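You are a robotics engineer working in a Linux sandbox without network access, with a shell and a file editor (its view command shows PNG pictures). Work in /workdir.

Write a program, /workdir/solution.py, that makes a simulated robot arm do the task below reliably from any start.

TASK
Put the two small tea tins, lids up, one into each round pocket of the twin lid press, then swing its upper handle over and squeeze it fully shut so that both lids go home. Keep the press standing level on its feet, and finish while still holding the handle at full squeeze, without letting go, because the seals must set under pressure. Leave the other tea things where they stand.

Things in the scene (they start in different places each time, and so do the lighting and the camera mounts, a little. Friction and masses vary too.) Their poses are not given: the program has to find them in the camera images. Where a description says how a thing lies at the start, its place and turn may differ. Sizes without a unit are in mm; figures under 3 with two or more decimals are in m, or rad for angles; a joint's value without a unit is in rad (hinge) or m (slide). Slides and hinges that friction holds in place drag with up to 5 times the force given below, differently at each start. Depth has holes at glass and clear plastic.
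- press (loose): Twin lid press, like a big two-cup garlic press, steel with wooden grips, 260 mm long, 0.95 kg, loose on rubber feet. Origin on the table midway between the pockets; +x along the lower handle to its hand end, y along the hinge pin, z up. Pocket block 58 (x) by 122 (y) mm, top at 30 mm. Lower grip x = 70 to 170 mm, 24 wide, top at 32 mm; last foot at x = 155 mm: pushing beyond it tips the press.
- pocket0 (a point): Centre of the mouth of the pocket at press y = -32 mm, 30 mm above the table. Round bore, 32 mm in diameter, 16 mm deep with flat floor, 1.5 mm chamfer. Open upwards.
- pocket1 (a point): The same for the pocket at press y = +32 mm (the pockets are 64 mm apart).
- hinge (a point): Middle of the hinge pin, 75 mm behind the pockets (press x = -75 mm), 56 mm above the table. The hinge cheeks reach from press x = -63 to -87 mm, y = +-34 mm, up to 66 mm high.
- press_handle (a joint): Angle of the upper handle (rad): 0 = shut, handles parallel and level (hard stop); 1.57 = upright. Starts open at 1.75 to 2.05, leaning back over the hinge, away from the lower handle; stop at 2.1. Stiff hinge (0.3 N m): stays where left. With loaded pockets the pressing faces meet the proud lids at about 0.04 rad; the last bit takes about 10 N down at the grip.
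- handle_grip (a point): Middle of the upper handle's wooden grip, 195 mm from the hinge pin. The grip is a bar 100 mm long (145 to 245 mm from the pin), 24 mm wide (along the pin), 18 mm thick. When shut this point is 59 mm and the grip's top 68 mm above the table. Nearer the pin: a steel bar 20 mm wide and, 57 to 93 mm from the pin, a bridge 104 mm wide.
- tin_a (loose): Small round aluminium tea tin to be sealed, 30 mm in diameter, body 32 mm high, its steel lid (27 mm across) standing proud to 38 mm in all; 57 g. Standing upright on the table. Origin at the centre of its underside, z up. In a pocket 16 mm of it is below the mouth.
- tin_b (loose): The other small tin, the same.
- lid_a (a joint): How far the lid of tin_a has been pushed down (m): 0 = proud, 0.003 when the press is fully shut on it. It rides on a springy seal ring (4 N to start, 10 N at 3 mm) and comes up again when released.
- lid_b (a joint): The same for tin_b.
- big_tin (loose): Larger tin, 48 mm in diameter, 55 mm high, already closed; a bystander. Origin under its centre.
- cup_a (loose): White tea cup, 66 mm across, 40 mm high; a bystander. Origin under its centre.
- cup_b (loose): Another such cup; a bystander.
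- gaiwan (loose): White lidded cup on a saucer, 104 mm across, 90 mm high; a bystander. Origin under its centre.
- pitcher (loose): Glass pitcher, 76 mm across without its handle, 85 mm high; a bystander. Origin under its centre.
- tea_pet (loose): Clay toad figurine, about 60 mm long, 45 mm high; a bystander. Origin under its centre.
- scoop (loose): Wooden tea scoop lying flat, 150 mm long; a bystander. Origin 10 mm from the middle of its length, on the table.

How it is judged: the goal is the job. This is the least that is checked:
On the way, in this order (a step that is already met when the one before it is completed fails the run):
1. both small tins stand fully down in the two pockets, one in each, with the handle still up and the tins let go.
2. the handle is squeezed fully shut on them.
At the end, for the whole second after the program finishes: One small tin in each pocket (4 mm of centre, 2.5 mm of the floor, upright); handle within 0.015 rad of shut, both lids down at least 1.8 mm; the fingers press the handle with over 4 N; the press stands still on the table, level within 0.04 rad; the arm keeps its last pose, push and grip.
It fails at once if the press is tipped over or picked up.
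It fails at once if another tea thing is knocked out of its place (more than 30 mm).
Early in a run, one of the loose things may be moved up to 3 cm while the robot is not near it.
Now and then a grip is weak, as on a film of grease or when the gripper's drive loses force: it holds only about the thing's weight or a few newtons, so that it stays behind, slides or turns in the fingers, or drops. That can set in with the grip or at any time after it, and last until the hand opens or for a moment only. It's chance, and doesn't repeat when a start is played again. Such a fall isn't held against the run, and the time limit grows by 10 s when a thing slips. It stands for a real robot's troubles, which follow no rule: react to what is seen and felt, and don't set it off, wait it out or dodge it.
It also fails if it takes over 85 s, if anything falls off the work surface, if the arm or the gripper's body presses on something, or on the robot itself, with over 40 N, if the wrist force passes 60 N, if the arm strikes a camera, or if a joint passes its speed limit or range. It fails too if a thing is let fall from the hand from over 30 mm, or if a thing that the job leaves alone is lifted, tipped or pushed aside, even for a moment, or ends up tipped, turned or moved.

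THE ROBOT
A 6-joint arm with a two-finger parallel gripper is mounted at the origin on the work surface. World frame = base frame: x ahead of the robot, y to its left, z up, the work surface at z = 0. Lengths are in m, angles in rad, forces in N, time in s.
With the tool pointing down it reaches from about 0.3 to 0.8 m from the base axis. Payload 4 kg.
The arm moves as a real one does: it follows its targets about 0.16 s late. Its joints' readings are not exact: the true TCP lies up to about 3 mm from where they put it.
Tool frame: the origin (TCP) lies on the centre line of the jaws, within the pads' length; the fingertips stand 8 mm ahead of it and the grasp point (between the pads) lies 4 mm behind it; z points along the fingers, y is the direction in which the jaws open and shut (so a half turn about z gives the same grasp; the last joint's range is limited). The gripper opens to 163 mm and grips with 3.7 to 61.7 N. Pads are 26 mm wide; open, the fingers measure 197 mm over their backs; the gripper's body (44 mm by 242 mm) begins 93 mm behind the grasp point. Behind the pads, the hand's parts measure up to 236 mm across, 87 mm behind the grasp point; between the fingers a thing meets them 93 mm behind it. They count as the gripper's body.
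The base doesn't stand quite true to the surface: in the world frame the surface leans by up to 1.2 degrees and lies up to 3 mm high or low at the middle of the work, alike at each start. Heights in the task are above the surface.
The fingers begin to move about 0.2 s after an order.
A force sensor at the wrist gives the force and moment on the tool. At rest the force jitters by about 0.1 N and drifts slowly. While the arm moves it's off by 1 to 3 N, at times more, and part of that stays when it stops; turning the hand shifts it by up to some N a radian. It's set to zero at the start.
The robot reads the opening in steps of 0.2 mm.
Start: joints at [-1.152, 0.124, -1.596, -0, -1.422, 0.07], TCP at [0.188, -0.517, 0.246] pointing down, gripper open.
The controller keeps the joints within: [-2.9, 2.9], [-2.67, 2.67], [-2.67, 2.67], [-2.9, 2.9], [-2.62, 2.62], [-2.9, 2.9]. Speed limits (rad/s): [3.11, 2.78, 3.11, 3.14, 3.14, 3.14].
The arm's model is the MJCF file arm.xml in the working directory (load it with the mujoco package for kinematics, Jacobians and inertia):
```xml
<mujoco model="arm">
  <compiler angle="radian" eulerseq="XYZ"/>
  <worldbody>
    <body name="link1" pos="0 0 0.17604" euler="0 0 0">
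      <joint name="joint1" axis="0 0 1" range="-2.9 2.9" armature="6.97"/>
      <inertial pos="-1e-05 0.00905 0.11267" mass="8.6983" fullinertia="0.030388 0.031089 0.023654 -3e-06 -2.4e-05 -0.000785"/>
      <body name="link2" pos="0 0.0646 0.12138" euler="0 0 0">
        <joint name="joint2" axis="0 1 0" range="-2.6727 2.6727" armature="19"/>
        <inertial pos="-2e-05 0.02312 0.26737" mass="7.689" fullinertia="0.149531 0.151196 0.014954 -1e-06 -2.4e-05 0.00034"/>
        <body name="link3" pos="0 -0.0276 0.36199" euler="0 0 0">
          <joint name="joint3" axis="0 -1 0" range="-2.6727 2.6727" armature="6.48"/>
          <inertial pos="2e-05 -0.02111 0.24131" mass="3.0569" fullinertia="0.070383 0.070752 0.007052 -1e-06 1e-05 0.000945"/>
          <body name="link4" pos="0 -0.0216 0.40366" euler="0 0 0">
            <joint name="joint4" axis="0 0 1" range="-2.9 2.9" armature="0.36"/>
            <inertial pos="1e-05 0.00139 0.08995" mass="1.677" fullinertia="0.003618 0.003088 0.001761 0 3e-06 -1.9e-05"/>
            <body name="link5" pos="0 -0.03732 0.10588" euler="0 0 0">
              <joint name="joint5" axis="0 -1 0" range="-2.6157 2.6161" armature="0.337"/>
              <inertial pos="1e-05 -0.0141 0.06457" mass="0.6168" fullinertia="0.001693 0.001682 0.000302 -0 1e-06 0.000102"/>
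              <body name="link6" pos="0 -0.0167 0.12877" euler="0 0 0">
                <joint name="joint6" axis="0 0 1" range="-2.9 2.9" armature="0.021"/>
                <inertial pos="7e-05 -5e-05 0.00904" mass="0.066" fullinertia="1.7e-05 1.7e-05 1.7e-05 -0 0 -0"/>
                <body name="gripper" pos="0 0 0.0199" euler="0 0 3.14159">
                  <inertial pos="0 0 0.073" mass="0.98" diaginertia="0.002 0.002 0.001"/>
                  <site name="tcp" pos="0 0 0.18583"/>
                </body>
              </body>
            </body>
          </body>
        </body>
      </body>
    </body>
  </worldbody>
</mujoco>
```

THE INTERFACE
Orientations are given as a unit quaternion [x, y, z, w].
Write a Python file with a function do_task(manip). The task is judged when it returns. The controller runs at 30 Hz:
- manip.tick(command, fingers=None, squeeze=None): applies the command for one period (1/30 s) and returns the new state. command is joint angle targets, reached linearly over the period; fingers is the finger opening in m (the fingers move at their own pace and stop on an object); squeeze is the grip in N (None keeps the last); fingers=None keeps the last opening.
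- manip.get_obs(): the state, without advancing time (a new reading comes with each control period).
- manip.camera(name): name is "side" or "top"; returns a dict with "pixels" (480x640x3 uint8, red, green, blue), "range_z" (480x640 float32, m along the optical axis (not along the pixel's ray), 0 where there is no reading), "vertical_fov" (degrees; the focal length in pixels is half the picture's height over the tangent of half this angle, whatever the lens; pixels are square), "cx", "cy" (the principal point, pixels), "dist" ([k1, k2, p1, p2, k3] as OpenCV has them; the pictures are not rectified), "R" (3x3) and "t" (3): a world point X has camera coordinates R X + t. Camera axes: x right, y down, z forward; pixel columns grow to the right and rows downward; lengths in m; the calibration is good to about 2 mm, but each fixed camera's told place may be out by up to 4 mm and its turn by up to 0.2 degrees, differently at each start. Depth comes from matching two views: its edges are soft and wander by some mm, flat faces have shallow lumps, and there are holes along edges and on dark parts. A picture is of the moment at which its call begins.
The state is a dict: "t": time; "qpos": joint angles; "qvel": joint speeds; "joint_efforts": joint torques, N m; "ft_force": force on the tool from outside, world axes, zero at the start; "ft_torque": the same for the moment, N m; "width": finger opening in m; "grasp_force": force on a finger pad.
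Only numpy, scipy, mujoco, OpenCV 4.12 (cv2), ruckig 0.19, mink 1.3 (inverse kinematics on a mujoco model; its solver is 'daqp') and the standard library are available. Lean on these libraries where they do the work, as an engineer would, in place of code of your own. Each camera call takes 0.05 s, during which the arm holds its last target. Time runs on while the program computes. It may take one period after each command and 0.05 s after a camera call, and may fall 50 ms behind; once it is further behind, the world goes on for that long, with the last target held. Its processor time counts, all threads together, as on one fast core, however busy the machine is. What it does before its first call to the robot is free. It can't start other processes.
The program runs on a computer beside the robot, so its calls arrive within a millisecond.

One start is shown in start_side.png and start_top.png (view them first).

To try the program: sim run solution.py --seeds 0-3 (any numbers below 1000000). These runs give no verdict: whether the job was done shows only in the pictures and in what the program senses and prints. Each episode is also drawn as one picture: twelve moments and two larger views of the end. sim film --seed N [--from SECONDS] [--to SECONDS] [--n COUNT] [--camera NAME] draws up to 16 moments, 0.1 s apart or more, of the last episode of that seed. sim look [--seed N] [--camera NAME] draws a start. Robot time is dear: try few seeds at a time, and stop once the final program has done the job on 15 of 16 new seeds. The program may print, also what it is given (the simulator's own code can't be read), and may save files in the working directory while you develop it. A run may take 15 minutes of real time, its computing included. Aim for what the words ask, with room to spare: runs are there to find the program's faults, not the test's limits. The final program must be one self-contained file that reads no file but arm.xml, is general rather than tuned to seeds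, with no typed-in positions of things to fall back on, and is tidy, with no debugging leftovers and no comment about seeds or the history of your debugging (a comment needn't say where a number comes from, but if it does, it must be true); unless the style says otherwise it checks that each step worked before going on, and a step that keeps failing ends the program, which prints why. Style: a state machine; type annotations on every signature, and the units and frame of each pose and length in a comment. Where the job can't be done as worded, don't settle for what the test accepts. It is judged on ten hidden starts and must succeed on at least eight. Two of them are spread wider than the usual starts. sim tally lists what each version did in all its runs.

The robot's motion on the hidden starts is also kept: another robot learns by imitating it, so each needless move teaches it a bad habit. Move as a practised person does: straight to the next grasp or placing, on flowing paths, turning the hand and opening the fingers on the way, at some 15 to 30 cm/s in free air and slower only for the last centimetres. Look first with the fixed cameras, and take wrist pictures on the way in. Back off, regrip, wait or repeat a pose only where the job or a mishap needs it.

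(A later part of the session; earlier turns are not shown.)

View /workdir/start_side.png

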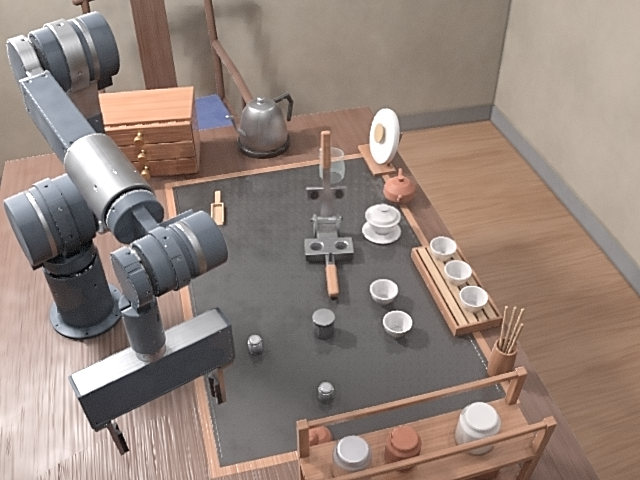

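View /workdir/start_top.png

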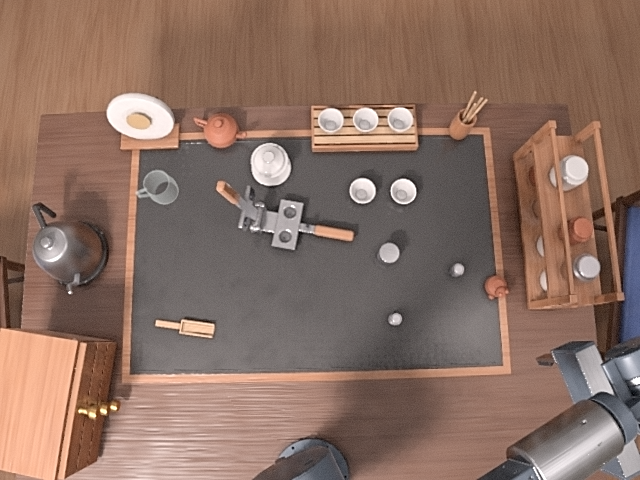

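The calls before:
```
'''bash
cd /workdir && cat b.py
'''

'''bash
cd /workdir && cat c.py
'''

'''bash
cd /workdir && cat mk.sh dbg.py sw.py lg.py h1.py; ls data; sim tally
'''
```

```text

# ---------------------------------------------------------------------------------- motion

PERIOD = 1 / 30
CAMERA_TIME = 0.05
ARM_LAG = 0.16
TRAVEL_SPEED = 0.30  # m/s
TURN_ARM = 0.2  # m; an angle counts as the arc on this radius


class Mishap(Exception):
    """A step went wrong in a way that may be put right."""


class Slipped(Mishap):
    """The held thing has moved in the fingers or left them."""


class Bumped(Mishap):
    """The hand has met something on its way."""


class Hopeless(Exception):
    """The job can't go on."""


def speed_profile(length: float, speed: float, first: float = 0.0, last: float = 0.0) -> ruckig.Trajectory:
    """Jerk-limited run over `length` (m) at up to `speed`, starting at `first` and ending at `last` (m/s)."""
    wish = ruckig.InputParameter(1)
    wish.current_velocity, wish.target_position, wish.target_velocity = [first], [length], [last]
    wish.max_velocity, wish.max_acceleration, wish.max_jerk = [speed], [0.9], [5.0]
    profile = ruckig.Trajectory(1)
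    ruckig.Ruckig(1).calculate(wish, profile)
    return profile


class Stroke:
    """A smooth change of pose, bowed sideways by `bow` (m) at its middle. Strokes that overlap in time add up."""

    def __init__(self, change: Array, speed: float, bow: Array) -> None:
        self.change, self.bow, self.time = change, bow, 0.0
        self.length = max(np.linalg.norm(change[:3]) + np.linalg.norm(bow),
                          TURN_ARM * np.linalg.norm(change[3:] * [1, 2]), 1e-6)
        self.profile = speed_profile(self.length, speed)

    def remainder(self) -> Array:
        """The part of the change that is still to come."""
        done = self.profile.at_time(min(self.time, self.profile.duration))[0][0] / self.length
        return (1 - done) * (self.change - 4 * done * np.r_[self.bow, 0, 0])


class Robot:
    """Runs strokes and watches grip and wrist force. Its poses are as the joint readings put them."""

    def __init__(self, manip: Any, kin: Kinematics) -> None:
        self.manip, self.kin = manip, kin
        self.state = manip.get_obs()
        self.q = np.array(self.state["qpos"])
        self.goal = self.measured_pose()  # where the strokes end
        self.strokes: list[Stroke] = []
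        self.fingers, self.squeeze = float(self.state["width"]), 15.0  # m, N
        self.least_width = 0.0  # m; if the fingers close further, they have lost their thing
        self.force_limit = np.inf  # N
        self.owed = 0.0  # s that the strokes have to make up after a picture

    def measured_pose(self) -> Array:
        """The pose that the joint readings give, with yaw between -pi and pi."""
        tool = self.kin.tool(self.state["qpos"])
        yaw, pitch, _ = Rotation.from_matrix(tool[:3, :3] * [1, -1, -1]).as_euler("ZYX")
        return np.r_[tool[:3, 3], yaw, pitch]

    @property
    def pose(self) -> Array:
        """The pose being ordered now."""
        return self.goal - sum(stroke.remainder() for stroke in self.strokes)

    @property
    def time_left(self) -> float:
        """Time (s) until all strokes have ended."""
        return max((s.profile.duration - s.time for s in self.strokes), default=0.0)

    @property
    def force(self) -> Array:
        """Force on the tool (N)."""
        return self.kin.table[:3, :3].T @ self.state["ft_force"]

    @property
    def wrench(self) -> Array:
        """Force (N) and moment about the flange (N m) on the tool."""
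        return np.r_[self.force, self.kin.table[:3, :3].T @ self.state["ft_torque"]]

    def glide(self, goal: Array, speed: float = TRAVEL_SPEED, bow: Array | None = None) -> None:
        """Start a stroke to `goal`; it blends with those under way."""
        self.strokes.append(Stroke(goal - self.goal, speed, np.zeros(3) if bow is None else bow))
        self.goal = goal.copy()

    def glide_to_height(self, z: float, speed: float = TRAVEL_SPEED) -> None:
        """Start an upright stroke to the height `z` (m)."""
        self.glide(np.r_[self.goal[:2], z, self.goal[3:]], speed)

    def tick(self, advance: float = PERIOD) -> None:
        """One control period, in which the strokes go on by `advance` (s)."""
        for stroke in self.strokes:
            stroke.time += advance + self.owed
        self.owed = 0.0
        self.strokes = [s for s in self.strokes if s.time < s.profile.duration]
        self.q = self.kin.solve(self.pose, self.q)
        self.state = self.manip.tick(self.q, fingers=self.fingers, squeeze=self.squeeze)
        if self.state["width"] < self.least_width - 1e-3:
            self.least_width = 0.0
            raise Slipped("the thing has left the fingers")
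        if np.linalg.norm(self.force) > self.force_limit:
            self.force_limit = np.inf
            raise Bumped("the hand met something")

    def run(self, until: Callable[[], bool], timeout: float = 6.0) -> bool:
        """Go on until a condition holds; False if it doesn't within `timeout` (s)."""
        for _ in range(round(timeout / PERIOD)):
            if until():
                return True
            self.tick()
        return until()

    def finish(self, lead: float = 0.0) -> None:
        """Go on until `lead` (s) before the strokes end."""
        self.run(lambda: self.time_left <= lead)

    def dwell(self, duration: float) -> Array:
        """Go on for `duration` (s); returns the mean wrench of its last tenth of a second."""
        wrenches = []
        for _ in range(round(duration / PERIOD)):
            self.tick()
            wrenches.append(self.wrench)
        return np.mean(wrenches[-3:], axis=0)

    def brake(self) -> None:
        """Slow down along the path and drop the rest of it."""
        if self.strokes:
            for share in (0.8, 0.6, 0.4, 0.2):
                self.tick(share * PERIOD)
        self.goal, self.strokes = self.pose, []

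    def stop_here(self) -> None:
        """Drop the strokes, and with them the way by which the arm lags its orders."""
        self.goal, self.strokes = np.r_[self.measured_pose()[:3], self.pose[3:]], []

    def look(self, camera: str) -> View:
        """Take a picture; the time that it takes is made up half before and half after it."""
        self.tick(PERIOD + CAMERA_TIME / 2)
        self.owed = CAMERA_TIME / 2
        return View(camera, self.manip.camera(camera), self.state["qpos"], self.state["width"], self.kin)

    def grasped(self, width: float) -> bool:
        """Wait for the closing fingers to stop; True if they hold something of about `width` (m)."""
        self.run(lambda: self.state["grasp_force"] > 0.8 * self.squeeze or self.state["width"] < width - 0.008, 1.0)
        self.tick()
        return abs(self.state["width"] - width) < 0.005

    def release(self, opening: float) -> None:
        """Open the fingers to `opening` (m) and wait until they have left the thing."""
        self.least_width, self.fingers = 0.0, opening
        free = min(self.state["width"] + 0.002, opening - 0.002)
        self.run(lambda: self.state["width"] > free, 1.0)


# ---------------------------------------------------------------------------------- scene

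class Scene:
    """What the cameras have shown so far."""

    def __init__(self, kin: Kinematics) -> None:
        self.kin = kin
        self.cal = Calibration()
        self.press_yaw = 0.0  # rad
        self.handle_angle = 0.0  # rad
        self.ground = np.zeros((*MAP_SIZE[::-1], 3), np.float32)  # the highest point on each map ray, m
        self.tins: list[str] = []  # names of the tins that stand on the table
        self.tins_found = 0
        self.perched: dict[str, Array] = {}  # undersides (m) of tins that sit on a pocket's rim, by name

    def place(self, name: str) -> Array:
        """A thing's origin (m)."""
        if name in self.perched:
            return self.perched[name]
        place = self.cal.places[name]
        return np.r_[place, self.cal.surface(place)]

    @property
    def press(self) -> Array:
        """The press frame."""
        return frame(self.place("press"), self.press_yaw)

    def guess(self, view: View, name: str, height: float, yaw: float = 0.0) -> Array:
        """Frame in which `view` should show a thing's point `height` (m) above the surface."""
        return frame(self.cal.shown_at(view, np.r_[self.cal.places[name], height]), yaw)

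    def true_tool(self, q: Array) -> Array:
        """Tool frame at the joint readings `q`, with the joints' offsets put right."""
        return self.kin.tool(q + self.cal.joint_offsets)

    def order_for(self, pose: Array, q: Array) -> Array:
        """The pose to order so that the tool truly comes to `pose`; `q` is a start for the joint angles."""
        q = self.kin.solve(pose, q, 6)
        return pose - np.r_[self.kin.jacobian(q, pose[:3]) @ self.cal.joint_offsets, 0, 0]

    def _note(self, name: str, sighting: Sighting, expected: Array) -> bool:
        """Keep a sighting; if the thing has left `expected` (m), drop its older ones and return True."""
        moved = bool(np.linalg.norm(sighting.point - expected) > 0.004)
        if moved:
            self.cal.things[name].clear()
        if sighting.visible > 0.85 or sighting.camera not in self.cal.things[name]:
            self.cal.things[name][sighting.camera] = sighting
        self.cal.solve()
        return moved

    def sight_hand(self, view: View, reach: float = 0.005) -> None:
        """Add a sighting of the hand within `reach` (m) of where it is expected."""
        plate = view.tool @ frame([0, 0, BODY_FAR_Z])
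        point = plate[:3, 3].copy()
        jacobian = self.kin.jacobian(view.q, point)
        plate[:3, 3] = self.cal.shown_at(view, point, jacobian)
        outline = hand_outline(apply(np.linalg.inv(plate), view.eye))
        sighting = fit_outline(view, outline, plate, reach, mask=view.arm_mask)
        if sighting is not None and sighting.match > 0.5:
            self.cal.hand.append((sighting, point, jacobian))
            self.cal.solve()

    def _fit_block(self, view: View, point: Array, yaw: float, reach: float, max_turn: float) -> Sighting | None:
        """The pocket block within `reach` (m) of `point` and `max_turn` (rad) of `yaw`."""
        rough = fit_outline(view, BLOCK_OUTLINE, frame(point, yaw), reach, max_turn)
        fine = rough and fit_outline(view, BLOCK_OUTLINE, frame(rough.point, yaw + rough.turn), 0.001, 0.03)
        if fine is None or fine.match < 0.6 or fine.visible < 0.3 or np.trace(fine.covariance) > 0.002 ** 2:
            return None
        fine.turn += rough.turn
        return fine

    def _fit_tin(self, view: View, guess: Array, reach: float) -> Sighting | None:
        """A standing tin's lid within `reach` (m) of the frame `guess`."""
        rough = fit_outline(view, LID_OUTLINE, guess, reach)
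        if rough is None or rough.match < 0.68 or rough.visible < 0.85:
            return None
        return fit_outline(view, tin_outline(view.eye - rough.point), frame(rough.point), 0.004)

    def find_press(self, top: View, side: View) -> None:
        """Search the whole map for the press."""
        place, yaw, match = search_press(level_relief(top, BLOCK_TOP)[..., 2])
        first = self._fit_block(top, np.r_[place, BLOCK_TOP], yaw, 0.012, 0.06)
        if match < 1.0 or first is None:
            raise Mishap("the press is not to be seen")
        self.press_yaw = yaw + first.turn
        second = self._fit_block(side, first.point, self.press_yaw, 0.02, 0.02)
        self.cal.things["press"] = {s.camera: s for s in (first, second) if s is not None}
        self.cal.solve()

    def track_press(self, view: View) -> None:
        """Look for the press where it was, and a little farther if it isn't there."""
        expected = self.guess(view, "press", BLOCK_TOP)[:3, 3]
        sighting = self._fit_block(view, expected, self.press_yaw, 0.003, 0.02)
        if sighting is None or sighting.match < 0.72:
            wider = self._fit_block(view, expected, self.press_yaw, 0.034, 0.13)
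            if wider is not None and wider.match > max(0.7, 0.1 + (sighting.match if sighting else 0)):
                sighting = wider
        if sighting is not None:
            moved = self._note("press", sighting, expected)
            if moved or view.name == "top" and sighting.visible > 0.85:
                self.press_yaw += sighting.turn

    def find_handle(self, views: list[View], low: float, high: float) -> bool:
        """Measure the handle's angle between `low` and `high` (rad); False unless the first view shows its grip."""
        presses = [self.guess(view, "press", BLOCK_TOP, self.press_yaw) @ frame([0, 0, -BLOCK_TOP]) for view in views]
        angle, match = measure_handle(views, presses, low, high)
        grip = views[0].project(apply(presses[0], grip_point(angle, np.array([0.135, 0.195, 0.25]))))
        if match < 0.4 or views[0].covered(grip, views[0].robot_mask).any():
            return False
        self.handle_angle = angle
        return True

    def find_tins(self, top: View, side: View) -> None:
        """Search the whole map for tins that stand on the table."""
        self.tins = []
        for place in search_lids(top, level_relief(top, TIN_HEIGHT)[..., 2]):
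            x, y, _ = apply(np.linalg.inv(self.press), [*place, 0])
            if -0.1 < x < 0.035 and abs(y) < 0.067:
                continue
            first = self._fit_tin(top, frame([*place, TIN_HEIGHT]), 0.005)
            if first is not None and first.match > 0.75:
                second = self._fit_tin(side, frame(first.point), 0.018)
                self.tins_found += 1
                self.tins.append(f"tin{self.tins_found}")
                self.cal.things[self.tins[-1]] = {s.camera: s for s in (first, second) if s is not None}
        self.cal.solve()

    def shows(self, view: View, name: str) -> bool:
        """Whether a tin stands on the table with its lid in plain sight."""
        if name in self.perched:
            return False
        rim = apply(self.guess(view, name, TIN_HEIGHT), 1.3 * LID_OUTLINE.points)
        return not view.covered(view.project(rim), view.robot_mask).any()

    def track_tin(self, view: View, name: str) -> bool:
        """Look for a tin where it was, and a little farther if it isn't there; False if it doesn't show."""
        guess = self.guess(view, name, TIN_HEIGHT)
        sighting = self._fit_tin(view, guess, 0.003) or self._fit_tin(view, guess, 0.034)
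        if sighting is None or any(np.linalg.norm((sighting.point - self.place(other))[:2]) < TIN_RADIUS
                                   for other in self.tins if other != name):
            return False
        self._note(name, sighting, guess[:3, 3])
        return True

    def pocket_rise(self, top: View, y: float) -> float | None:
        """How far (m) the contents of the pocket at press `y` (m) stand above the block; None if hidden."""
        block = self.guess(top, "press", BLOCK_TOP, self.press_yaw)
        grid = np.stack(np.meshgrid(*[np.linspace(-0.005, 0.005, 4)] * 2, [0.0]), -1).reshape(-1, 3)
        if top.covered(top.project(apply(block, 3 * grid + [0, y, 0.02])), top.robot_mask).any():
            return None
        rises = []
        for points in (grid + [0, y, 0.02], np.r_[grid * [3, 1, 1], grid - [0.035, 0, 0]]):
            points = apply(block, points)
            pixels = top.project(points)
            u, v = np.rint(pixels).astype(int).T
            known = (top.depth[v, u] > 0) & ~top.covered(pixels, top.robot_mask)
            if known.sum() < 6:
                return None
            stretch = top.depth[v, u] / (points @ top.rot[2] + top.shift[2])
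            rises.append(np.median((top.eye[2] + stretch * (points[:, 2] - top.eye[2]))[known]))
        return float(rises[0] - rises[1])

    def map_ground(self, top: View) -> None:
        """Renew the obstacle map wherever the robot doesn't hide it. Wide holes in the depth count as glass."""
        points = level_relief(top, BLOCK_TOP)
        holes = np.isnan(points[..., 2])
        glass = cv2.morphologyEx(np.uint8(holes), cv2.MORPH_OPEN, np.ones((9, 9))) > 0
        v, u = np.nonzero(glass)
        points[glass] = np.c_[MAP_CORNER + np.c_[u, v] * MAP_STEP, np.full(len(u), 0.075)]
        hidden = cv2.dilate(top.to_map(top.robot_mask, BLOCK_TOP), np.ones((15, 15))) > 0
        hidden |= top.to_map(np.ones_like(top.robot_mask), BLOCK_TOP) == 0
        np.copyto(self.ground, points, where=(~hidden & (glass | ~holes))[..., None])

    def obstacles(self, near: Array, radius: float) -> Array:
        """Points (m) that stand out of the surface within `radius` (m) of `near`, other than the press's handle."""
        points = self.ground[::2, ::2].reshape(-1, 3)
        points = points[points[:, 2] > 0.014]
        points = points[np.linalg.norm(points[:, :2] - near[:2], axis=1) < radius]
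        x, y, z = apply(np.linalg.inv(self.press), points).T
        return points[~((x < -0.035) & (x > -0.26) & (np.abs(y) < 0.075) & (z > 0.04))]

    def handle_points(self) -> Array:
        """Points (m) along the upper handle and across its bridge."""
        along, across = np.meshgrid([0.057, 0.093], np.linspace(-0.052, 0.052, 7))
        return apply(self.press, np.r_[grip_point(self.handle_angle, np.linspace(0.05, 0.245, 12)),
                                       grip_point(self.handle_angle, along.ravel(), -0.005, across.ravel())])

    def height_along(self, path: Array) -> float:
        """Height (m) of the tallest thing that the fingers pass over on a path (rows of x, y in m)."""
        points = self.obstacles(path.mean(0), np.linalg.norm(path[-1] - path[0]) / 2 + 0.15)
        beneath = np.linalg.norm(points[:, None, :2] - path, axis=2).min(1, initial=1.0) < 0.06
        return float(np.clip(points[beneath, 2].max(initial=0.0) + 0.008, 0.042, 0.16))


def clearance(points: Array, centre: Array, yaw: float, half_x: float, half_y: float) -> float:
    """Least level distance (m) from `points` to a rectangle about `centre`."""
    local = np.abs(apply(np.linalg.inv(frame(centre, yaw)), points)[:, :2])
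    return float(np.linalg.norm(np.maximum(local - [half_x, half_y], 0), axis=1).min(initial=1.0))
```

```text
# ---------------------------------------------------------------------------------- the job

TIN_GRIP_HEIGHT = 0.028  # m; the TCP above the held tin's underside, so that the fingertips clear the block
TIN_OPENING, POCKET_OPENING, HANDLE_OPENING = 0.054, 0.044, 0.052  # m
TIN_SQUEEZE, HANDLE_SQUEEZE = 15.0, 60.0  # N
FLANGE_BEHIND = 0.186  # m from the TCP to where the wrist moment is measured
BUMP_FORCE = 12.0  # N in what should be free air
RIM_FORCE, FLOOR_FORCE = 9.0, 4.0  # N at which the tin counts as caught on the rim, or as down
TURN_SPEED, SWING_SPEED, SQUEEZE_SPEED = 0.11, 0.18, 0.011  # m/s at the grip
TURN_WITH_UNTIL = 1.62  # rad; the handle angle down to which the hand turns with it
STOP_FORCE = 19.0  # N down at the grip: more than the seals and the stiffest hinge take
HOLD_FORCES = (22.0, 36.0)  # N; the final push stays between these
SEATED_RISE = (0.006, 0.030)  # m; how far a seated tin's lid may seem to stand above the block
MAX_MISHAPS = 5  # in any one state


class State(Enum):
    SURVEY = auto()
    REACH_TIN = auto()
    GRIP_TIN = auto()
    CARRY_TIN = auto()
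    SEAT_TIN = auto()
    FIND_TIN = auto()
    REACH_HANDLE = auto()
    SWING_HANDLE = auto()
    SQUEEZE = auto()
    REGRIP_HANDLE = auto()
    FIND_HANDLE = auto()
    DONE = auto()


class Job:
    """The state machine: each state's method does its step, checks it and returns the next state."""

    def __init__(self, manip: Any) -> None:
        self.kin = Kinematics()
        state = manip.get_obs()
        shots = {name: manip.camera(name) for name in CAMERAS}
        views = [View(name, shot, state["qpos"], state["width"], self.kin) for name, shot in shots.items()]
        a, b, _ = np.mean([fit_surface(view.relief(0.0)) for view in views], axis=0)
        self.kin.table = frame([0, 0, -a * Calibration.MID_REACH])
        self.kin.table[:3, :3] = Rotation.from_rotvec([b, -a, 0]).as_matrix()
        self.first_views = [View(name, shot, state["qpos"], state["width"], self.kin) for name, shot in shots.items()]
        self.robot, self.scene = Robot(manip, self.kin), Scene(self.kin)
        self.home = self.robot.goal.copy()  # a pose at which the arm hides nothing
        self.empty = [-POCKET_Y, POCKET_Y]  # the empty pockets' y (m, press frame), the next one first
        self.tin = ""  # the tin being fetched
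        self.grasp_q, self.grasp_width = self.robot.q, 0.0  # joint readings and opening (m) when it was gripped
        self.half_turns = 0  # of the hand's yaw from the press's
        self.arc = np.zeros(3)  # the ordered handle angle (rad) and the hand's give along and across the handle (m)

    def run(self) -> None:
        """Step through the states; after a mishap go to the state that puts it right."""
        steps = {State.SURVEY: (self.survey, State.SURVEY),
                 State.REACH_TIN: (self.reach_tin, State.FIND_TIN),
                 State.GRIP_TIN: (self.grip_tin, State.FIND_TIN),
                 State.CARRY_TIN: (self.carry_tin, State.FIND_TIN),
                 State.SEAT_TIN: (self.seat_tin, State.FIND_TIN),
                 State.FIND_TIN: (self.find_tin, State.FIND_TIN),
                 State.REACH_HANDLE: (self.reach_handle, State.FIND_HANDLE),
                 State.SWING_HANDLE: (self.swing_handle, State.FIND_HANDLE),
                 State.SQUEEZE: (self.squeeze, State.REGRIP_HANDLE),
                 State.REGRIP_HANDLE: (self.regrip_handle, State.FIND_HANDLE),
                 State.FIND_HANDLE: (self.find_handle, State.FIND_HANDLE)}
        state, mishaps = State.SURVEY, Counter()
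        while state is not State.DONE:
            step, remedy = steps[state]
            try:
                state = step()
            except Mishap as mishap:
                print(f"{self.robot.state['t']:.1f} s, {state.name}: {mishap}")
                mishaps[state] += 1
                if mishaps[state] >= MAX_MISHAPS:
                    raise Hopeless(f"{state.name} keeps failing: {mishap}") from mishap
                if isinstance(mishap, Bumped):
                    self.robot.stop_here()
                self.robot.force_limit = np.inf
                state = remedy

    # Poses.

    @property
    def press_hand_yaw(self) -> float:
        """The hand's yaw (rad) at the press: jaws along the hinge pin."""
        return self.scene.press_yaw + np.pi * self.half_turns

    def order(self, point: Array, yaw: float) -> Array:
        """The pose to order for the TCP to come to `point` (m)."""
        return self.scene.order_for(np.r_[point, yaw, 0], self.robot.q)

    def pocket_pose(self, height: float) -> Array:
        """The pose to order for the held tin's underside to be `height` (m) above the table, over the next pocket."""
        in_hand = apply(np.linalg.inv(self.scene.true_tool(self.grasp_q)), self.scene.place(self.tin)) * [1, 0, 1]
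        if self.grasp_width - self.robot.state["width"] > 0.0018:  # it has slid down and hangs by its lid
            in_hand[2] = TIN_HEIGHT + TIP_AHEAD - LID_PROUD / 2
        to_tin = apply(tool_frame(np.r_[0, 0, 0, self.press_hand_yaw, 0]), in_hand)
        return self.order(apply(self.scene.press, [0, self.empty[0], height]) - to_tin, self.press_hand_yaw)

    def handle_pose(self, angle: float, along: float = 0.0, across: float = 0.0) -> Array:
        """The pose to order for holding the grip at `angle` (rad), giving way `along` and `across` it (m).

        While the handle leans back, a push alone would make the press skid. So the hand starts upright and turns
        with the handle, which lets the pads carry the hinge's drag as a moment. Later it comes upright again.
        """
        start, pitch = self.scene.handle_angle, 0.0
        if start > TURN_WITH_UNTIL:
            turned = 1.05 * (start - TURN_WITH_UNTIL)
            pitch = CubicHermiteSpline((0.1, TURN_WITH_UNTIL - 0.3, TURN_WITH_UNTIL, start),
                                       (0.0, turned + 0.13, turned, 0.0), (0.0, 0.0, -1.05, -1.05))(max(angle, 0.1))
        pose = np.r_[0, 0, 0, self.press_hand_yaw, pitch * (-1) ** self.half_turns]
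        pads = apply(self.scene.press, grip_point(angle, GRIP_RADIUS + along, GRIP_RISE, across))
        pose[:3] = pads + PAD_BEHIND * tool_frame(pose)[:3, 2]
        return self.scene.order_for(pose, self.robot.q)

    def measured_arc(self) -> Array:
        """Where the pads truly are, in the terms of `handle_pose`."""
        pads = apply(self.scene.true_tool(self.robot.state["qpos"]), [0, 0, -PAD_BEHIND])
        x, y, z = apply(np.linalg.inv(self.scene.press), pads) - HINGE
        return np.array([np.arctan2(z, x) - GRIP_RISE / GRIP_RADIUS, np.hypot(x, z) - GRIP_RADIUS, y])

    def can_swing(self) -> bool:
        """Whether the whole swing lies within reach and well within the joints' ranges."""
        q = self.robot.q
        first = self.handle_pose(0.0)
        for share in (0.25, 0.5, 0.75):
            q = self.kin.solve(self.robot.goal + share * (first - self.robot.goal), q, 6)
        for angle in np.linspace(0, self.scene.handle_angle, 7):
            pose = self.handle_pose(angle)
            q = self.kin.solve(pose, q, 10)
            if (np.abs(self.kin.tool(q) - tool_frame(pose)).max() > 1e-3
                    or np.any(np.abs(q) > self.kin.model.jnt_range[:, 1] - 0.15)):
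                return False
        return True

    def grasp_yaw(self) -> float:
        """Yaw (rad) for gripping the tin: clear of its neighbours and, as far as may be, that needed at the press."""
        if self.tin in self.scene.perched:
            return self.press_hand_yaw
        tin, here = self.scene.place(self.tin), self.robot.goal
        near = self.scene.obstacles(tin, 0.09)
        near = near[np.linalg.norm(near[:, :2] - tin[:2], axis=1) > TIN_RADIUS + 0.011]
        tall = np.r_[self.scene.obstacles(tin, 0.2), self.scene.handle_points()]
        tall = tall[tall[:, 2] > TIN_GRIP_HEIGHT - BODY_NEAR_Z - 0.025]
        bearing = np.arctan2(tin[1], tin[0])

        def cost(yaw: float) -> float:
            fingers = clearance(near, tin, yaw, PAD_HALF_WIDTH, TIN_OPENING / 2 + FINGER_THICKNESS)
            body = clearance(tall, tin, yaw, BODY_HALF_X, BODY_HALF_Y)
            return (abs(yaw - self.press_hand_yaw) + 0.5 * abs(yaw - here[3]) + 100 * (abs(bearing - yaw) > 2.7)
                    + 300 * max(0.02 - fingers, 0) + 200 * max(0.035 - body, 0))

        return min(self.press_hand_yaw + np.linspace(-2.0, 2.0, 33), key=cost)

    # Moves.

    def set_off(self, goal: Array, hang: float) -> None:
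        """Rise and head for the air above `goal`, with `hang` (m) of fingers or tin below the TCP."""
        robot, scene = self.robot, self.scene
        start = robot.goal.copy()
        ends = apply(np.linalg.inv(scene.press), [start[:3], goal[:3]])
        by_press = np.linalg.norm(ends[:, :2], axis=1) < 0.08
        bow = np.zeros(3)
        if by_press.sum() == 1:  # keep in front of the raised handle
            far = ends[~by_press][0]
            bow = scene.press[:3, 0] * np.clip(0.25 * abs(far[1]) - 0.5 * far[0], 0, 0.15)
        share = np.linspace(0, 1, 14)[:, None]
        path = start[:2] + share * (goal - start)[:2] + 4 * share * (1 - share) * bow[:2]
        cruise = max(scene.height_along(path), POCKET_FLOOR + TIN_HEIGHT) + 0.018 + hang
        if start[2] < cruise:
            clear = max(scene.height_along(path[:1]), (POCKET_FLOOR + TIN_HEIGHT) * by_press[0]) + hang
            robot.glide_to_height(cruise)
            robot.run(lambda: robot.pose[2] > clear - 0.018)
        robot.force_limit = BUMP_FORCE
        robot.glide(np.r_[goal[:2], max(cruise, goal[2]), goal[3:]], bow=bow)

    def steer(self, goal: Array) -> None:
        """Bend the way so that it ends above `goal`."""
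        self.robot.glide(np.r_[goal[:2], self.robot.goal[2], goal[3:]])

    def touch_down(self, mouth: float) -> Array:
        """Lower the held tin, yielding sideways, until it bears on something; returns the wrench from before that.

        `mouth` is the TCP's height (m) with the tin at the pocket's mouth. The way is slowest there and at the floor.
        """
        robot = self.robot
        free = robot.wrench
        while (depth := mouth - robot.goal[2]) < 0.026:
            force = robot.force - free[:3]
            if force[2] > (FLOOR_FORCE if depth > 0.012 else RIM_FORCE):
                robot.stop_here()
                return free
            if np.linalg.norm(force) < 1.5:
                free += 0.15 * (robot.wrench - free)
            give = 0.0015 * force[:2] * max(1 - 1.2 / max(np.linalg.norm(force[:2]), 1e-6), 0)  # m/s
            speed = np.interp(1000 * depth, (-6, -1, 4, 7, 11, 15), (0.03, 0.015, 0.015, 0.025, 0.025, 0.012))
            robot.goal[:3] += PERIOD * np.r_[np.clip(give, -0.008, 0.008), -speed]
            robot.tick()
        raise Slipped("the tin slid in the fingers")

    def step_off_rim(self, contact: Array) -> None:
        """Ease the tin off the rim, away from the side on which the wrench `contact` (N, N m) shows it to bear."""
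        robot = self.robot
        fx, fy, _, mx, my, _ = contact
        lever = FLANGE_BEHIND + TIN_GRIP_HEIGHT
        away = np.array([my + lever * fx, lever * fy - mx]) + 0.003 * np.array([fx, fy])
        robot.glide(robot.goal + np.r_[0.002 * away / np.linalg.norm(away), 0.004, 0, 0])
        robot.finish()
        robot.run(lambda: np.all(np.abs(robot.measured_pose() - robot.goal)[:3] < [0.0005, 0.0005, 0.0025]), 0.8)

    def follow_arc(self) -> Array:
        """Order the pose of `self.arc` for one period; returns the force (N) along, across and against the swing."""
        self.robot.goal = self.handle_pose(*self.arc)
        self.robot.tick()
        angle = self.measured_arc()[0]
        fx, fy, fz = self.scene.press[:3, :3].T @ self.robot.force
        return np.array([fx * np.cos(angle) + fz * np.sin(angle), fy, fz * np.cos(angle) - fx * np.sin(angle)])

    def close_on_handle(self) -> View:
        """Close the fingers on the grip; returns a top view taken meanwhile."""
        robot = self.robot
        robot.fingers, robot.squeeze, robot.force_limit = 0.0, HANDLE_SQUEEZE, np.inf
        top = robot.look("top")
        if not robot.grasped(GRIP_WIDTH):
            raise Mishap("no handle between the fingers")
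        robot.least_width = robot.state["width"] - 0.002
        return top

    def withdraw_until(self, seen: Callable[[View, View], bool]) -> bool:
        """End the strokes under way, then go towards the start pose until top and side view satisfy `seen`."""
        robot = self.robot
        robot.finish(0.1)
        if seen(robot.look("top"), robot.look("side")):
            return True
        self.set_off(self.home, TIP_AHEAD)
        while robot.time_left:
            robot.dwell(0.3)
            if seen(robot.look("top"), robot.look("side")):
                robot.brake()
                return True
        return False

    def pockets_look_full(self, top: View) -> bool:
        """False if a pocket shows no seated tin. A hidden one is taken on the word of the touch at its floor."""
        rises = [self.scene.pocket_rise(top, y) for y in (-POCKET_Y, POCKET_Y)]
        return all(rise is None or SEATED_RISE[0] < rise < SEATED_RISE[1] for rise in rises)

    def recount(self, top: View, side: View) -> bool:
        """See which pockets are filled and where the other tins stand; False if not all of them show."""
        scene = self.scene
        scene.track_press(top)
        known, empty = scene.tins, []
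        scene.find_tins(top, side)
        for y in (-POCKET_Y, POCKET_Y):
            rise = scene.pocket_rise(top, y)
            if rise is None and y in self.empty or rise is not None and rise < SEATED_RISE[0]:
                empty.append(y)
            elif rise is not None and rise > SEATED_RISE[1]:
                empty.insert(0, y)
                scene.tins.append(f"tin on the rim at {y}")
                scene.perched[scene.tins[-1]] = apply(scene.press, [0, y, BLOCK_TOP])
        if len(scene.tins) < len(empty):
            scene.tins = known
            return False
        self.empty = empty
        scene.map_ground(top)
        return True

    # States.

    def survey(self) -> State:
        """Find press, handle, tins and obstacles before anything moves."""
        scene = self.scene
        top, side = self.first_views or [self.robot.look(name) for name in CAMERAS]
        self.first_views = []
        scene.find_press(top, side)
        for view in (side, top):
            scene.sight_hand(view, 0.014)
        if not scene.find_handle([top, side], 1.65, 2.15):
            raise Mishap("the handle is not to be seen")
        scene.find_tins(top, side)
        if len(scene.tins) < 2:
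            raise Mishap(f"{len(scene.tins)} of the 2 tins found")
        del scene.tins[2:]
        scene.map_ground(top)
        turns = (self.robot.goal[3] - scene.press_yaw) / np.pi
        for self.half_turns in sorted({int(np.floor(turns)), int(np.ceil(turns))}, key=lambda n: abs(n - turns)):
            if self.can_swing():
                break
        else:
            raise Hopeless("the handle's swing is out of reach")
        tins_y = np.mean([apply(np.linalg.inv(scene.press), scene.place(name))[1] for name in scene.tins])
        self.empty.sort(key=lambda y: y * tins_y)
        return State.REACH_TIN

    def reach_tin(self) -> State:
        """Bring the open fingers around the nearest tin, looking again on the way in case things were moved."""
        robot, scene = self.robot, self.scene
        self.tin = min(scene.tins, key=lambda name: np.linalg.norm(scene.place(name)[:2] - robot.goal[:2]))
        yaw = self.grasp_yaw()

        def grasp() -> Array:
            return self.order(scene.place(self.tin) + [0, 0, TIN_GRIP_HEIGHT], yaw)

        self.set_off(grasp(), TIP_AHEAD)
        robot.fingers = TIN_OPENING
        robot.finish(1.0)
        top = robot.look("top")
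        scene.sight_hand(top)
        scene.map_ground(top)
        if scene.shows(top, self.tin) and not scene.track_tin(top, self.tin):
            raise Mishap("the tin is not where it was")
        robot.tick()
        yaw = self.grasp_yaw()
        self.steer(grasp())
        robot.finish(0.4)
        side = robot.look("side")
        scene.sight_hand(side)
        if scene.shows(side, self.tin):
            scene.track_tin(side, self.tin)
        self.steer(grasp())
        robot.finish(0.25)
        robot.glide(grasp(), 0.13)
        robot.finish()
        return State.GRIP_TIN

    def grip_tin(self) -> State:
        """Close on the tin; while the fingers move, sight the hand and look at the press."""
        robot, scene = self.robot, self.scene
        robot.fingers, robot.squeeze = 0.0, TIN_SQUEEZE
        robot.dwell(0.1)
        views = []
        for name in CAMERAS:
            views.append(robot.look(name))
            scene.sight_hand(views[-1])
            scene.track_press(views[-1])
        scene.find_handle(views, 1.65, 2.15)
        scene.map_ground(views[0])
        if not robot.grasped(2 * TIN_RADIUS):
            raise Mishap("no tin between the fingers")
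        self.grasp_q, self.grasp_width, robot.least_width = robot.state["qpos"], robot.state["width"], 0.022
        return State.CARRY_TIN

    def carry_tin(self) -> State:
        """Carry the tin to just above its pocket, sighting hand and press once more on arrival."""
        robot, scene = self.robot, self.scene
        self.set_off(self.pocket_pose(BLOCK_TOP), TIN_GRIP_HEIGHT)
        robot.finish(0.9)
        scene.track_press(robot.look("side"))
        self.steer(self.pocket_pose(BLOCK_TOP))
        robot.finish(0.2)
        robot.glide(self.pocket_pose(BLOCK_TOP + 0.007), 0.10)
        robot.finish(0.4)
        for name in CAMERAS:
            view = robot.look(name)
            scene.sight_hand(view)
            scene.track_press(view)
        self.steer(self.pocket_pose(BLOCK_TOP))
        robot.finish(0.1)
        return State.SEAT_TIN

    def seat_tin(self) -> State:
        """Lower the tin to the pocket's floor and let go. If it catches on the rim, feel where and step away."""
        robot = self.robot
        robot.force_limit = np.inf
        mouth = self.pocket_pose(BLOCK_TOP)[2]
        for _ in range(8):
            free = self.touch_down(mouth)
            if robot.goal[2] < mouth - 0.005:
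                break
            contact = robot.dwell(0.2) - free
            if contact[2] > 3.0:
                self.step_off_rim(contact)
        else:
            raise Hopeless("the tin won't go into its pocket")
        robot.goal[2] += 0.0015
        robot.release(POCKET_OPENING)
        self.scene.tins.remove(self.tin)
        self.empty.pop(0)
        if self.empty:
            top = robot.look("top")
            if self.scene.shows(top, self.scene.tins[0]):
                self.scene.track_tin(top, self.scene.tins[0])
            self.scene.map_ground(top)
        return State.REACH_TIN if self.empty else State.REACH_HANDLE

    def find_tin(self) -> State:
        """Stop and find the tin that was missed or lost. One that is still held is lifted clear and carried on."""
        robot, scene = self.robot, self.scene
        robot.brake()
        if robot.least_width:
            robot.glide_to_height(robot.goal[2] + 0.03)
            robot.finish()
            return State.CARRY_TIN
        robot.release(TIN_OPENING)
        robot.glide_to_height(max(robot.goal[2], 0.065))

        def seen(top: View, side: View) -> bool:
            left_behind = self.tin in scene.tins and scene.shows(side, self.tin) and scene.track_tin(side, self.tin)
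            return left_behind or self.recount(top, side)

        if not self.withdraw_until(seen):
            raise Hopeless("a tin is missing, or lies on its side")
        return State.REACH_TIN if self.empty else State.REACH_HANDLE

    def reach_handle(self) -> State:
        """Slide the open fingers over the grip and close them, with a last look at the pockets."""
        robot, scene = self.robot, self.scene
        grasp = self.handle_pose(scene.handle_angle)
        aside = abs(apply(np.linalg.inv(scene.press), robot.goal[:3])[1]) > POCKET_Y + 0.008
        height = max(grasp[2] + 0.05, 0.16) if aside else grasp[2]  # from the side the way leads over the handle
        if robot.goal[2] < height:
            robot.glide_to_height(height)
            robot.run(lambda: robot.pose[2] > height - (0.06 if aside else 0.16))
        robot.fingers, robot.force_limit = HANDLE_OPENING, BUMP_FORCE
        robot.glide(np.r_[grasp[:2], robot.goal[2], grasp[3:]], 0.22)
        robot.finish(0.25)
        robot.glide(grasp, 0.15)
        robot.finish(0.05)
        top = self.close_on_handle()
        if scene.handle_angle > 1.6 and not self.pockets_look_full(top) and not self.pockets_look_full(robot.look("top")):
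            print(f"{robot.state['t']:.1f} s: a tin is not down in its pocket")
            robot.release(HANDLE_OPENING)
            robot.glide(np.r_[apply(scene.press, [0.02, 0, 0])[:2], robot.goal[2:]])
            return State.FIND_TIN
        self.arc = np.array([scene.handle_angle, 0.0, 0.0])
        return State.SWING_HANDLE

    def swing_handle(self) -> State:
        """Swing the handle onto the lids: slowly while the hand turns with it, then pivoting between the pads.

        The hand also leans along the handle, which presses the feet down against the hinge's drag.
        """
        robot, start = self.robot, self.arc[0]
        end = 0.025 if start > 1.0 else 0.09  # rad; a low handle's angle is poorly seen
        legs = [(end, SWING_SPEED, 0.0, SQUEEZE_SPEED)] if start > end + 0.02 else []  # rad, then speeds in m/s
        if start > TURN_WITH_UNTIL:
            legs = [(TURN_WITH_UNTIL - 0.1, TURN_SPEED, 0.0, TURN_SPEED), (end, SWING_SPEED, TURN_SPEED, SQUEEZE_SPEED)]
        self.arc[1] -= 0.0015 * (start > 1.0)
        robot.force_limit = 36.0
        for end, *speeds in legs:
            start = self.arc[0]
            profile = speed_profile((start - end) * GRIP_RADIUS, *speeds)
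            for time in np.arange(PERIOD, profile.duration, PERIOD):
                self.arc[0] = start - profile.at_time(time)[0][0] / GRIP_RADIUS
                along, across, _ = self.follow_arc()
                angle, give, _ = self.measured_arc()
                lean = np.interp(angle, (0.6, 1.2, 1.55, 1.8, 2.05), (0, 6, 15, 15, 8))  # N
                self.arc[1:] += PERIOD * np.array([0.0005 * (along - lean), 0.0004 * across])
                if abs(give) > 0.010:
                    raise Mishap("the press or the grip has slid")
        return State.SQUEEZE

    def squeeze(self) -> State:
        """Press the handle onto its stop, and check that it is down and that the push holds."""
        robot = self.robot
        robot.force_limit = 48.0
        low, high = HOLD_FORCES
        on_stop, steady = False, 0.0  # s
        for _ in range(round(7 / PERIOD)):
            along, across, push = self.follow_arc()
            angle = self.measured_arc()[0]
            if grip_point(angle)[2] - PAD_BEHIND - TIP_AHEAD < LOWER_GRIP_TOP + 0.001:
                raise Slipped("the fingers slid down the grip")
            if push > STOP_FORCE and not on_stop:
                on_stop = True
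                self.arc[0] += ARM_LAG * SQUEEZE_SPEED / GRIP_RADIUS
            speed = 0.0005 * (np.clip(push, low + 4, high - 4) - push) if on_stop else SQUEEZE_SPEED
            self.arc += PERIOD * np.array([-speed / GRIP_RADIUS, 0.0003 * along, 0.0003 * across])
            steady = steady + PERIOD if low < push < high else 0.0
            if steady > 0.4:
                if angle > 0.035:
                    raise Mishap("the handle stops short of shut")
                return State.DONE
        raise Slipped("the push doesn't hold")

    def regrip_handle(self) -> State:
        """Take a new hold on the nearly shut handle, where its grip lies when shut or a little above."""
        robot = self.robot
        robot.stop_here()
        robot.release(HANDLE_OPENING)
        self.arc = np.array([0.025, np.clip(self.measured_arc()[1], -0.006, 0.002), self.measured_arc()[2]])
        robot.glide(self.handle_pose(*self.arc), 0.1)
        robot.finish()
        self.close_on_handle()
        return State.SQUEEZE

    def find_handle(self) -> State:
        """Let go, rise clear of the handle and see where it stands."""
        robot, scene = self.robot, self.scene
        robot.brake()
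        lowest = np.clip(self.measured_arc()[0] - 0.15, 0.0, 1.65)
        robot.release(HANDLE_OPENING)
        robot.glide(np.r_[robot.goal[:2], min(robot.goal[2] + 0.15, 0.33), robot.goal[3], 0])

        def seen(top: View, side: View) -> bool:
            for view in (top, side):
                scene.track_press(view)
            return scene.find_handle([top, side], lowest, 2.15)

        if not self.withdraw_until(seen):
            raise Hopeless("the handle is not to be seen")
        if scene.handle_angle < 1.0:  # better too deep between the pads than off their ends
            scene.handle_angle = max(scene.handle_angle - 0.03, 0.0)
        return State.REACH_HANDLE


def do_task(manip: Any) -> None:
    """Do the job, or print why it can't be done."""
    try:
        Job(manip).run()
    except Hopeless as reason:
        print(f"Stopped: {reason}")
```

```text
cat a.py b.py c.py > solution.py; cat solution.py dbg.py $1 > dev.py

import pickle as _pk, time as _tm
_do=do_task
class _Spy:
    def __init__(s,m): s.m=m;s.log=[];s.shots=[];s.job=None;s.tag='';s.ev=[]
    def get_obs(s): return s.m.get_obs()
    def tick(s,q,**k):
        o=s.m.tick(q,**k);j=s.job
        s.log.append((s.tag,q,o,j.robot.pose,j.arc.copy()));return o
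    def camera(s,n):
        o=s.m.get_obs();c=s.m.camera(n);s.shots.append((s.tag,n,o,c));return c
def do_task(m):
    sp=_Spy(m);np.set_printoptions(precision=1,suppress=True,linewidth=200)
    job=sp.job=Job(sp);line=[]
    for n in [x.name.lower() for x in State if x is not State.DONE]:
        def wrap(f,n=n):
            def g():
                sp.tag=n;line.append('%s@%.1f'%(n,job.robot.state['t']));return f()
            return g
        setattr(job,n,wrap(getattr(job,n)))
    RISES=[];pr=job.scene.pocket_rise
    def rise(*a):
        r=pr(*a);RISES.append(r and round(r*1e3));return r
    job.scene.pocket_rise=rise
    td=job.touch_down
    def touch(low):
        p0=job.robot.goal.copy();n=len(sp.log);r=td(low);F=np.array([l[2]['ft_force'] for l in sp.log[n:]] or [np.zeros(3)]);F=F-F[0]
        if job.empty: print('  touch','depth %.1f'%((job.pocket_pose(BLOCK_TOP)[2]-job.robot.goal[2])*1e3),'w %.1f>%.1f'%(job.grasp_width*1e3,job.robot.state['width']*1e3),'lat',(job.robot.goal-p0)[:2]*1e3,'Flat %.1f'%np.hypot(*F.T[:2]).max())
        return r
    job.touch_down=touch
    if 'HOOK' in globals(): HOOK(job,sp)
    try:
        job.run();print('DONE')
    except Hopeless as e: print('Stopped',e)
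    finally:
        print(' '.join(line),'end %.1f'%job.robot.state['t'])
        sp.tag='after'
        sw=np.array([np.linalg.norm(l[2]['ft_force']) for l in sp.log if l[0]=='swing_handle'] or [0])
        print('  swing F max %.1f med %.1f'%(sw.max(),np.median(sw)),'arc',job.arc*1e3,'meas',job.measured_arc()*1e3,'rises',RISES,'turns',job.half_turns,'th %.2f'%job.scene.handle_angle,'F',job.robot.force,'press',job.scene.press[:2,3]*1e3,'%.2f'%job.scene.press_yaw)
        cal=job.scene.cal
        try:
            for _ in range(30): o=sp.tick(job.robot.q)
            print('  1s later',o['ft_force'],o['width'],o['grasp_force'])
            for c in CAMERAS: sp.camera(c)
            v=View('top',sp.shots[-2][3],o['qpos'],o['width'],job.kin);g=job.scene.guess(v,'press',.03,job.scene.press_yaw);r=fit_outline(v,BLOCK_OUTLINE,g,.02,.12)
            if r: print('  slid',g[:3,:3].T@(r.point-g[:3,3])*1e3,'%.3f %.2f'%(r.turn,r.match))
        except BaseException as e: print('  over')
        sp.shots=sp.shots[:20]+sp.shots[20:][-12:]
        name='data/r%d.pkl'%(int(sp.shots[0][3]['t'][0]*1e7)%100000);print(name)
        _pk.dump(dict(log=sp.log,shots=sp.shots,table=job.kin.table,press=job.scene.press,yaw=job.scene.press_yaw,errors=cal.errors,places=cal.places,hand=[(vars(s),p,J) for s,p,J in cal.hand],things={n:{c:vars(s) for c,s in d.items()} for n,d in cal.things.items()}),open(name,'wb'))
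import sys,pickle
from solution import *
np.set_printoptions(precision=1,suppress=True,linewidth=200,floatmode='fixed')
d=pickle.load(open(sys.argv[1],'rb'));k=Kinematics();k.table=d['table'];P=np.linalg.inv(d['press']);st=int(sys.argv[2])
for tag,q,o,pose,arc in [l for l in d['log'] if l[0] in('swing_handle','squeeze')][::st]+d['log'][-1:]:
    T=P@k.tool(o['qpos']+d['errors'][12:18]);g=apply(T,[0,0,-PAD_BEHIND])-HINGE;r=np.hypot(g[0],g[2]);f=P[:3,:3]@k.table[:3,:3].T@o['ft_force'];m=P[:3,:3]@k.table[:3,:3].T@o['ft_torque']
    m=m-np.cross(T[:3,2]*(.186-PAD_BEHIND),f)
    print('%.2f th %.3f cmd %.3f r %.1f cmd %.1f y %.1f pitch %.2f | along %.1f across %.1f against %.1f'%(o['t'],np.arctan2(g[2],g[0])-GRIP_RISE/r,arc[0],(r-GRIP_RADIUS)*1e3,arc[1]*1e3,g[1]*1e3,-np.arcsin(T[0,2]),f@g/r,f[1],(f[2]*g[0]-f[0]*g[2])/r),'F',f[[0,2]],'M',m*100,'qv',o['qvel'],'w %.1f %.0f tip %.1f'%(o['width']*1e3,o['grasp_force'],apply(T,[[.013,0,.008],[-.013,0,.008]])[:,2].min()*1e3))
import sys,pickle
from solution import *
np.set_printoptions(precision=1,suppress=True,linewidth=200,floatmode='fixed')
d=pickle.load(open(sys.argv[1],'rb'));k=Kinematics();k.table=d['table'];P=np.linalg.inv(d['press'])
t0,t1,st=float(sys.argv[2]),float(sys.argv[3]),int(sys.argv[4])
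for tag,q,o,pose,arc in [l for l in d['log'] if t0<=l[2]['t']<=t1][::st]:
    p=k.tool(o['qpos'])[:3,3]
    print(tag[:7],'%.2f'%o['t'],apply(P,pose[:3])*1e3,P[:3,:3]@(p-pose[:3])*1e3,'F',P[:3,:3]@k.table[:3,:3].T@o['ft_force'],'M',P[:3,:3]@o['ft_torque']*100,'%.1f %.1f'%(o['width']*1e3,o['grasp_force']),arc*1e3 if arc.any() else '')
def HOOK(job,sp):
    rel=job.robot.release
    def release(o):
        r=job.robot;rel(o);f0=r.dwell(.4)
        while r.force[2]-f0[2]<3 and r.goal[2]>.03: r.goal[2]-=.00015;r.tick()
        t=job.scene.true_tool(r.state['qpos']);print('  tip contact TCP',apply(np.linalg.inv(job.scene.press),t[:3,3])*1e3,'surf %.1f'%(job.scene.press[2,3]*1e3),'raw',job.kin.tool(r.state['qpos'])[:3,3]*1e3,(r.wrench-f0)*[1,1,1,100,100,100])
        r.goal[2]+=.006;r.dwell(.3)
    job.robot.release=release
e1_60.pkl
r21364.pkl
r27870.pkl
r3116.pkl
r36572.pkl
r48483.pkl
r53837.pkl
r54414.pkl
r77305.pkl
r91471.pkl
s0.pkl
s1.pkl
s2.pkl
s3.pkl
s4.pkl
s5.pkl
s6.pkl
s7.pkl
version 1, grab.py: 8 runs, on seeds 0-7; peak wrist force 0 N, highest fall 0 mm, largest shift of a thing to be left alone 0 mm
version 2, run1.py: 2 runs, on seeds 1,5; peak wrist force 62 N, highest fall 3 mm, largest shift of a thing to be left alone 0 mm
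version 3, dev.py: 1 runs, on seeds 5; peak wrist force 31 N, highest fall 0 mm, largest shift of a thing to be left alone 0 mm
version 4, dev.py: 1 runs, on seeds 5; peak wrist force 17 N, highest fall 0 mm, largest shift of a thing to be left alone 0 mm
version 5, dev.py: 2 runs, on seeds 1,5; peak wrist force 17 N, highest fall 0 mm, largest shift of a thing to be left alone 0 mm
version 6, dev.py: 2 runs, on seeds 0-1; peak wrist force 39 N, highest fall 0 mm, largest shift of a thing to be left alone 0 mm
version 7, dev.py: 2 runs, on seeds 0,3; peak wrist force 45 N, highest fall 0 mm, largest shift of a thing to be left alone 0 mm
version 8, dev.py: 3 runs, on seeds 0,2,6; peak wrist force 64 N, highest fall 0 mm, largest shift of a thing to be left alone 23 mm
version 9, dev.py: 2 runs, on seeds 2,6; peak wrist force 63 N, highest fall 0 mm, largest shift of a thing to be left alone 0 mm
version 10, dev.py: 4 runs, on seeds 2,4,7-8; peak wrist force 31 N, highest fall 0 mm, largest shift of a thing to be left alone 0 mm
The program as it stands hasn't run.
```

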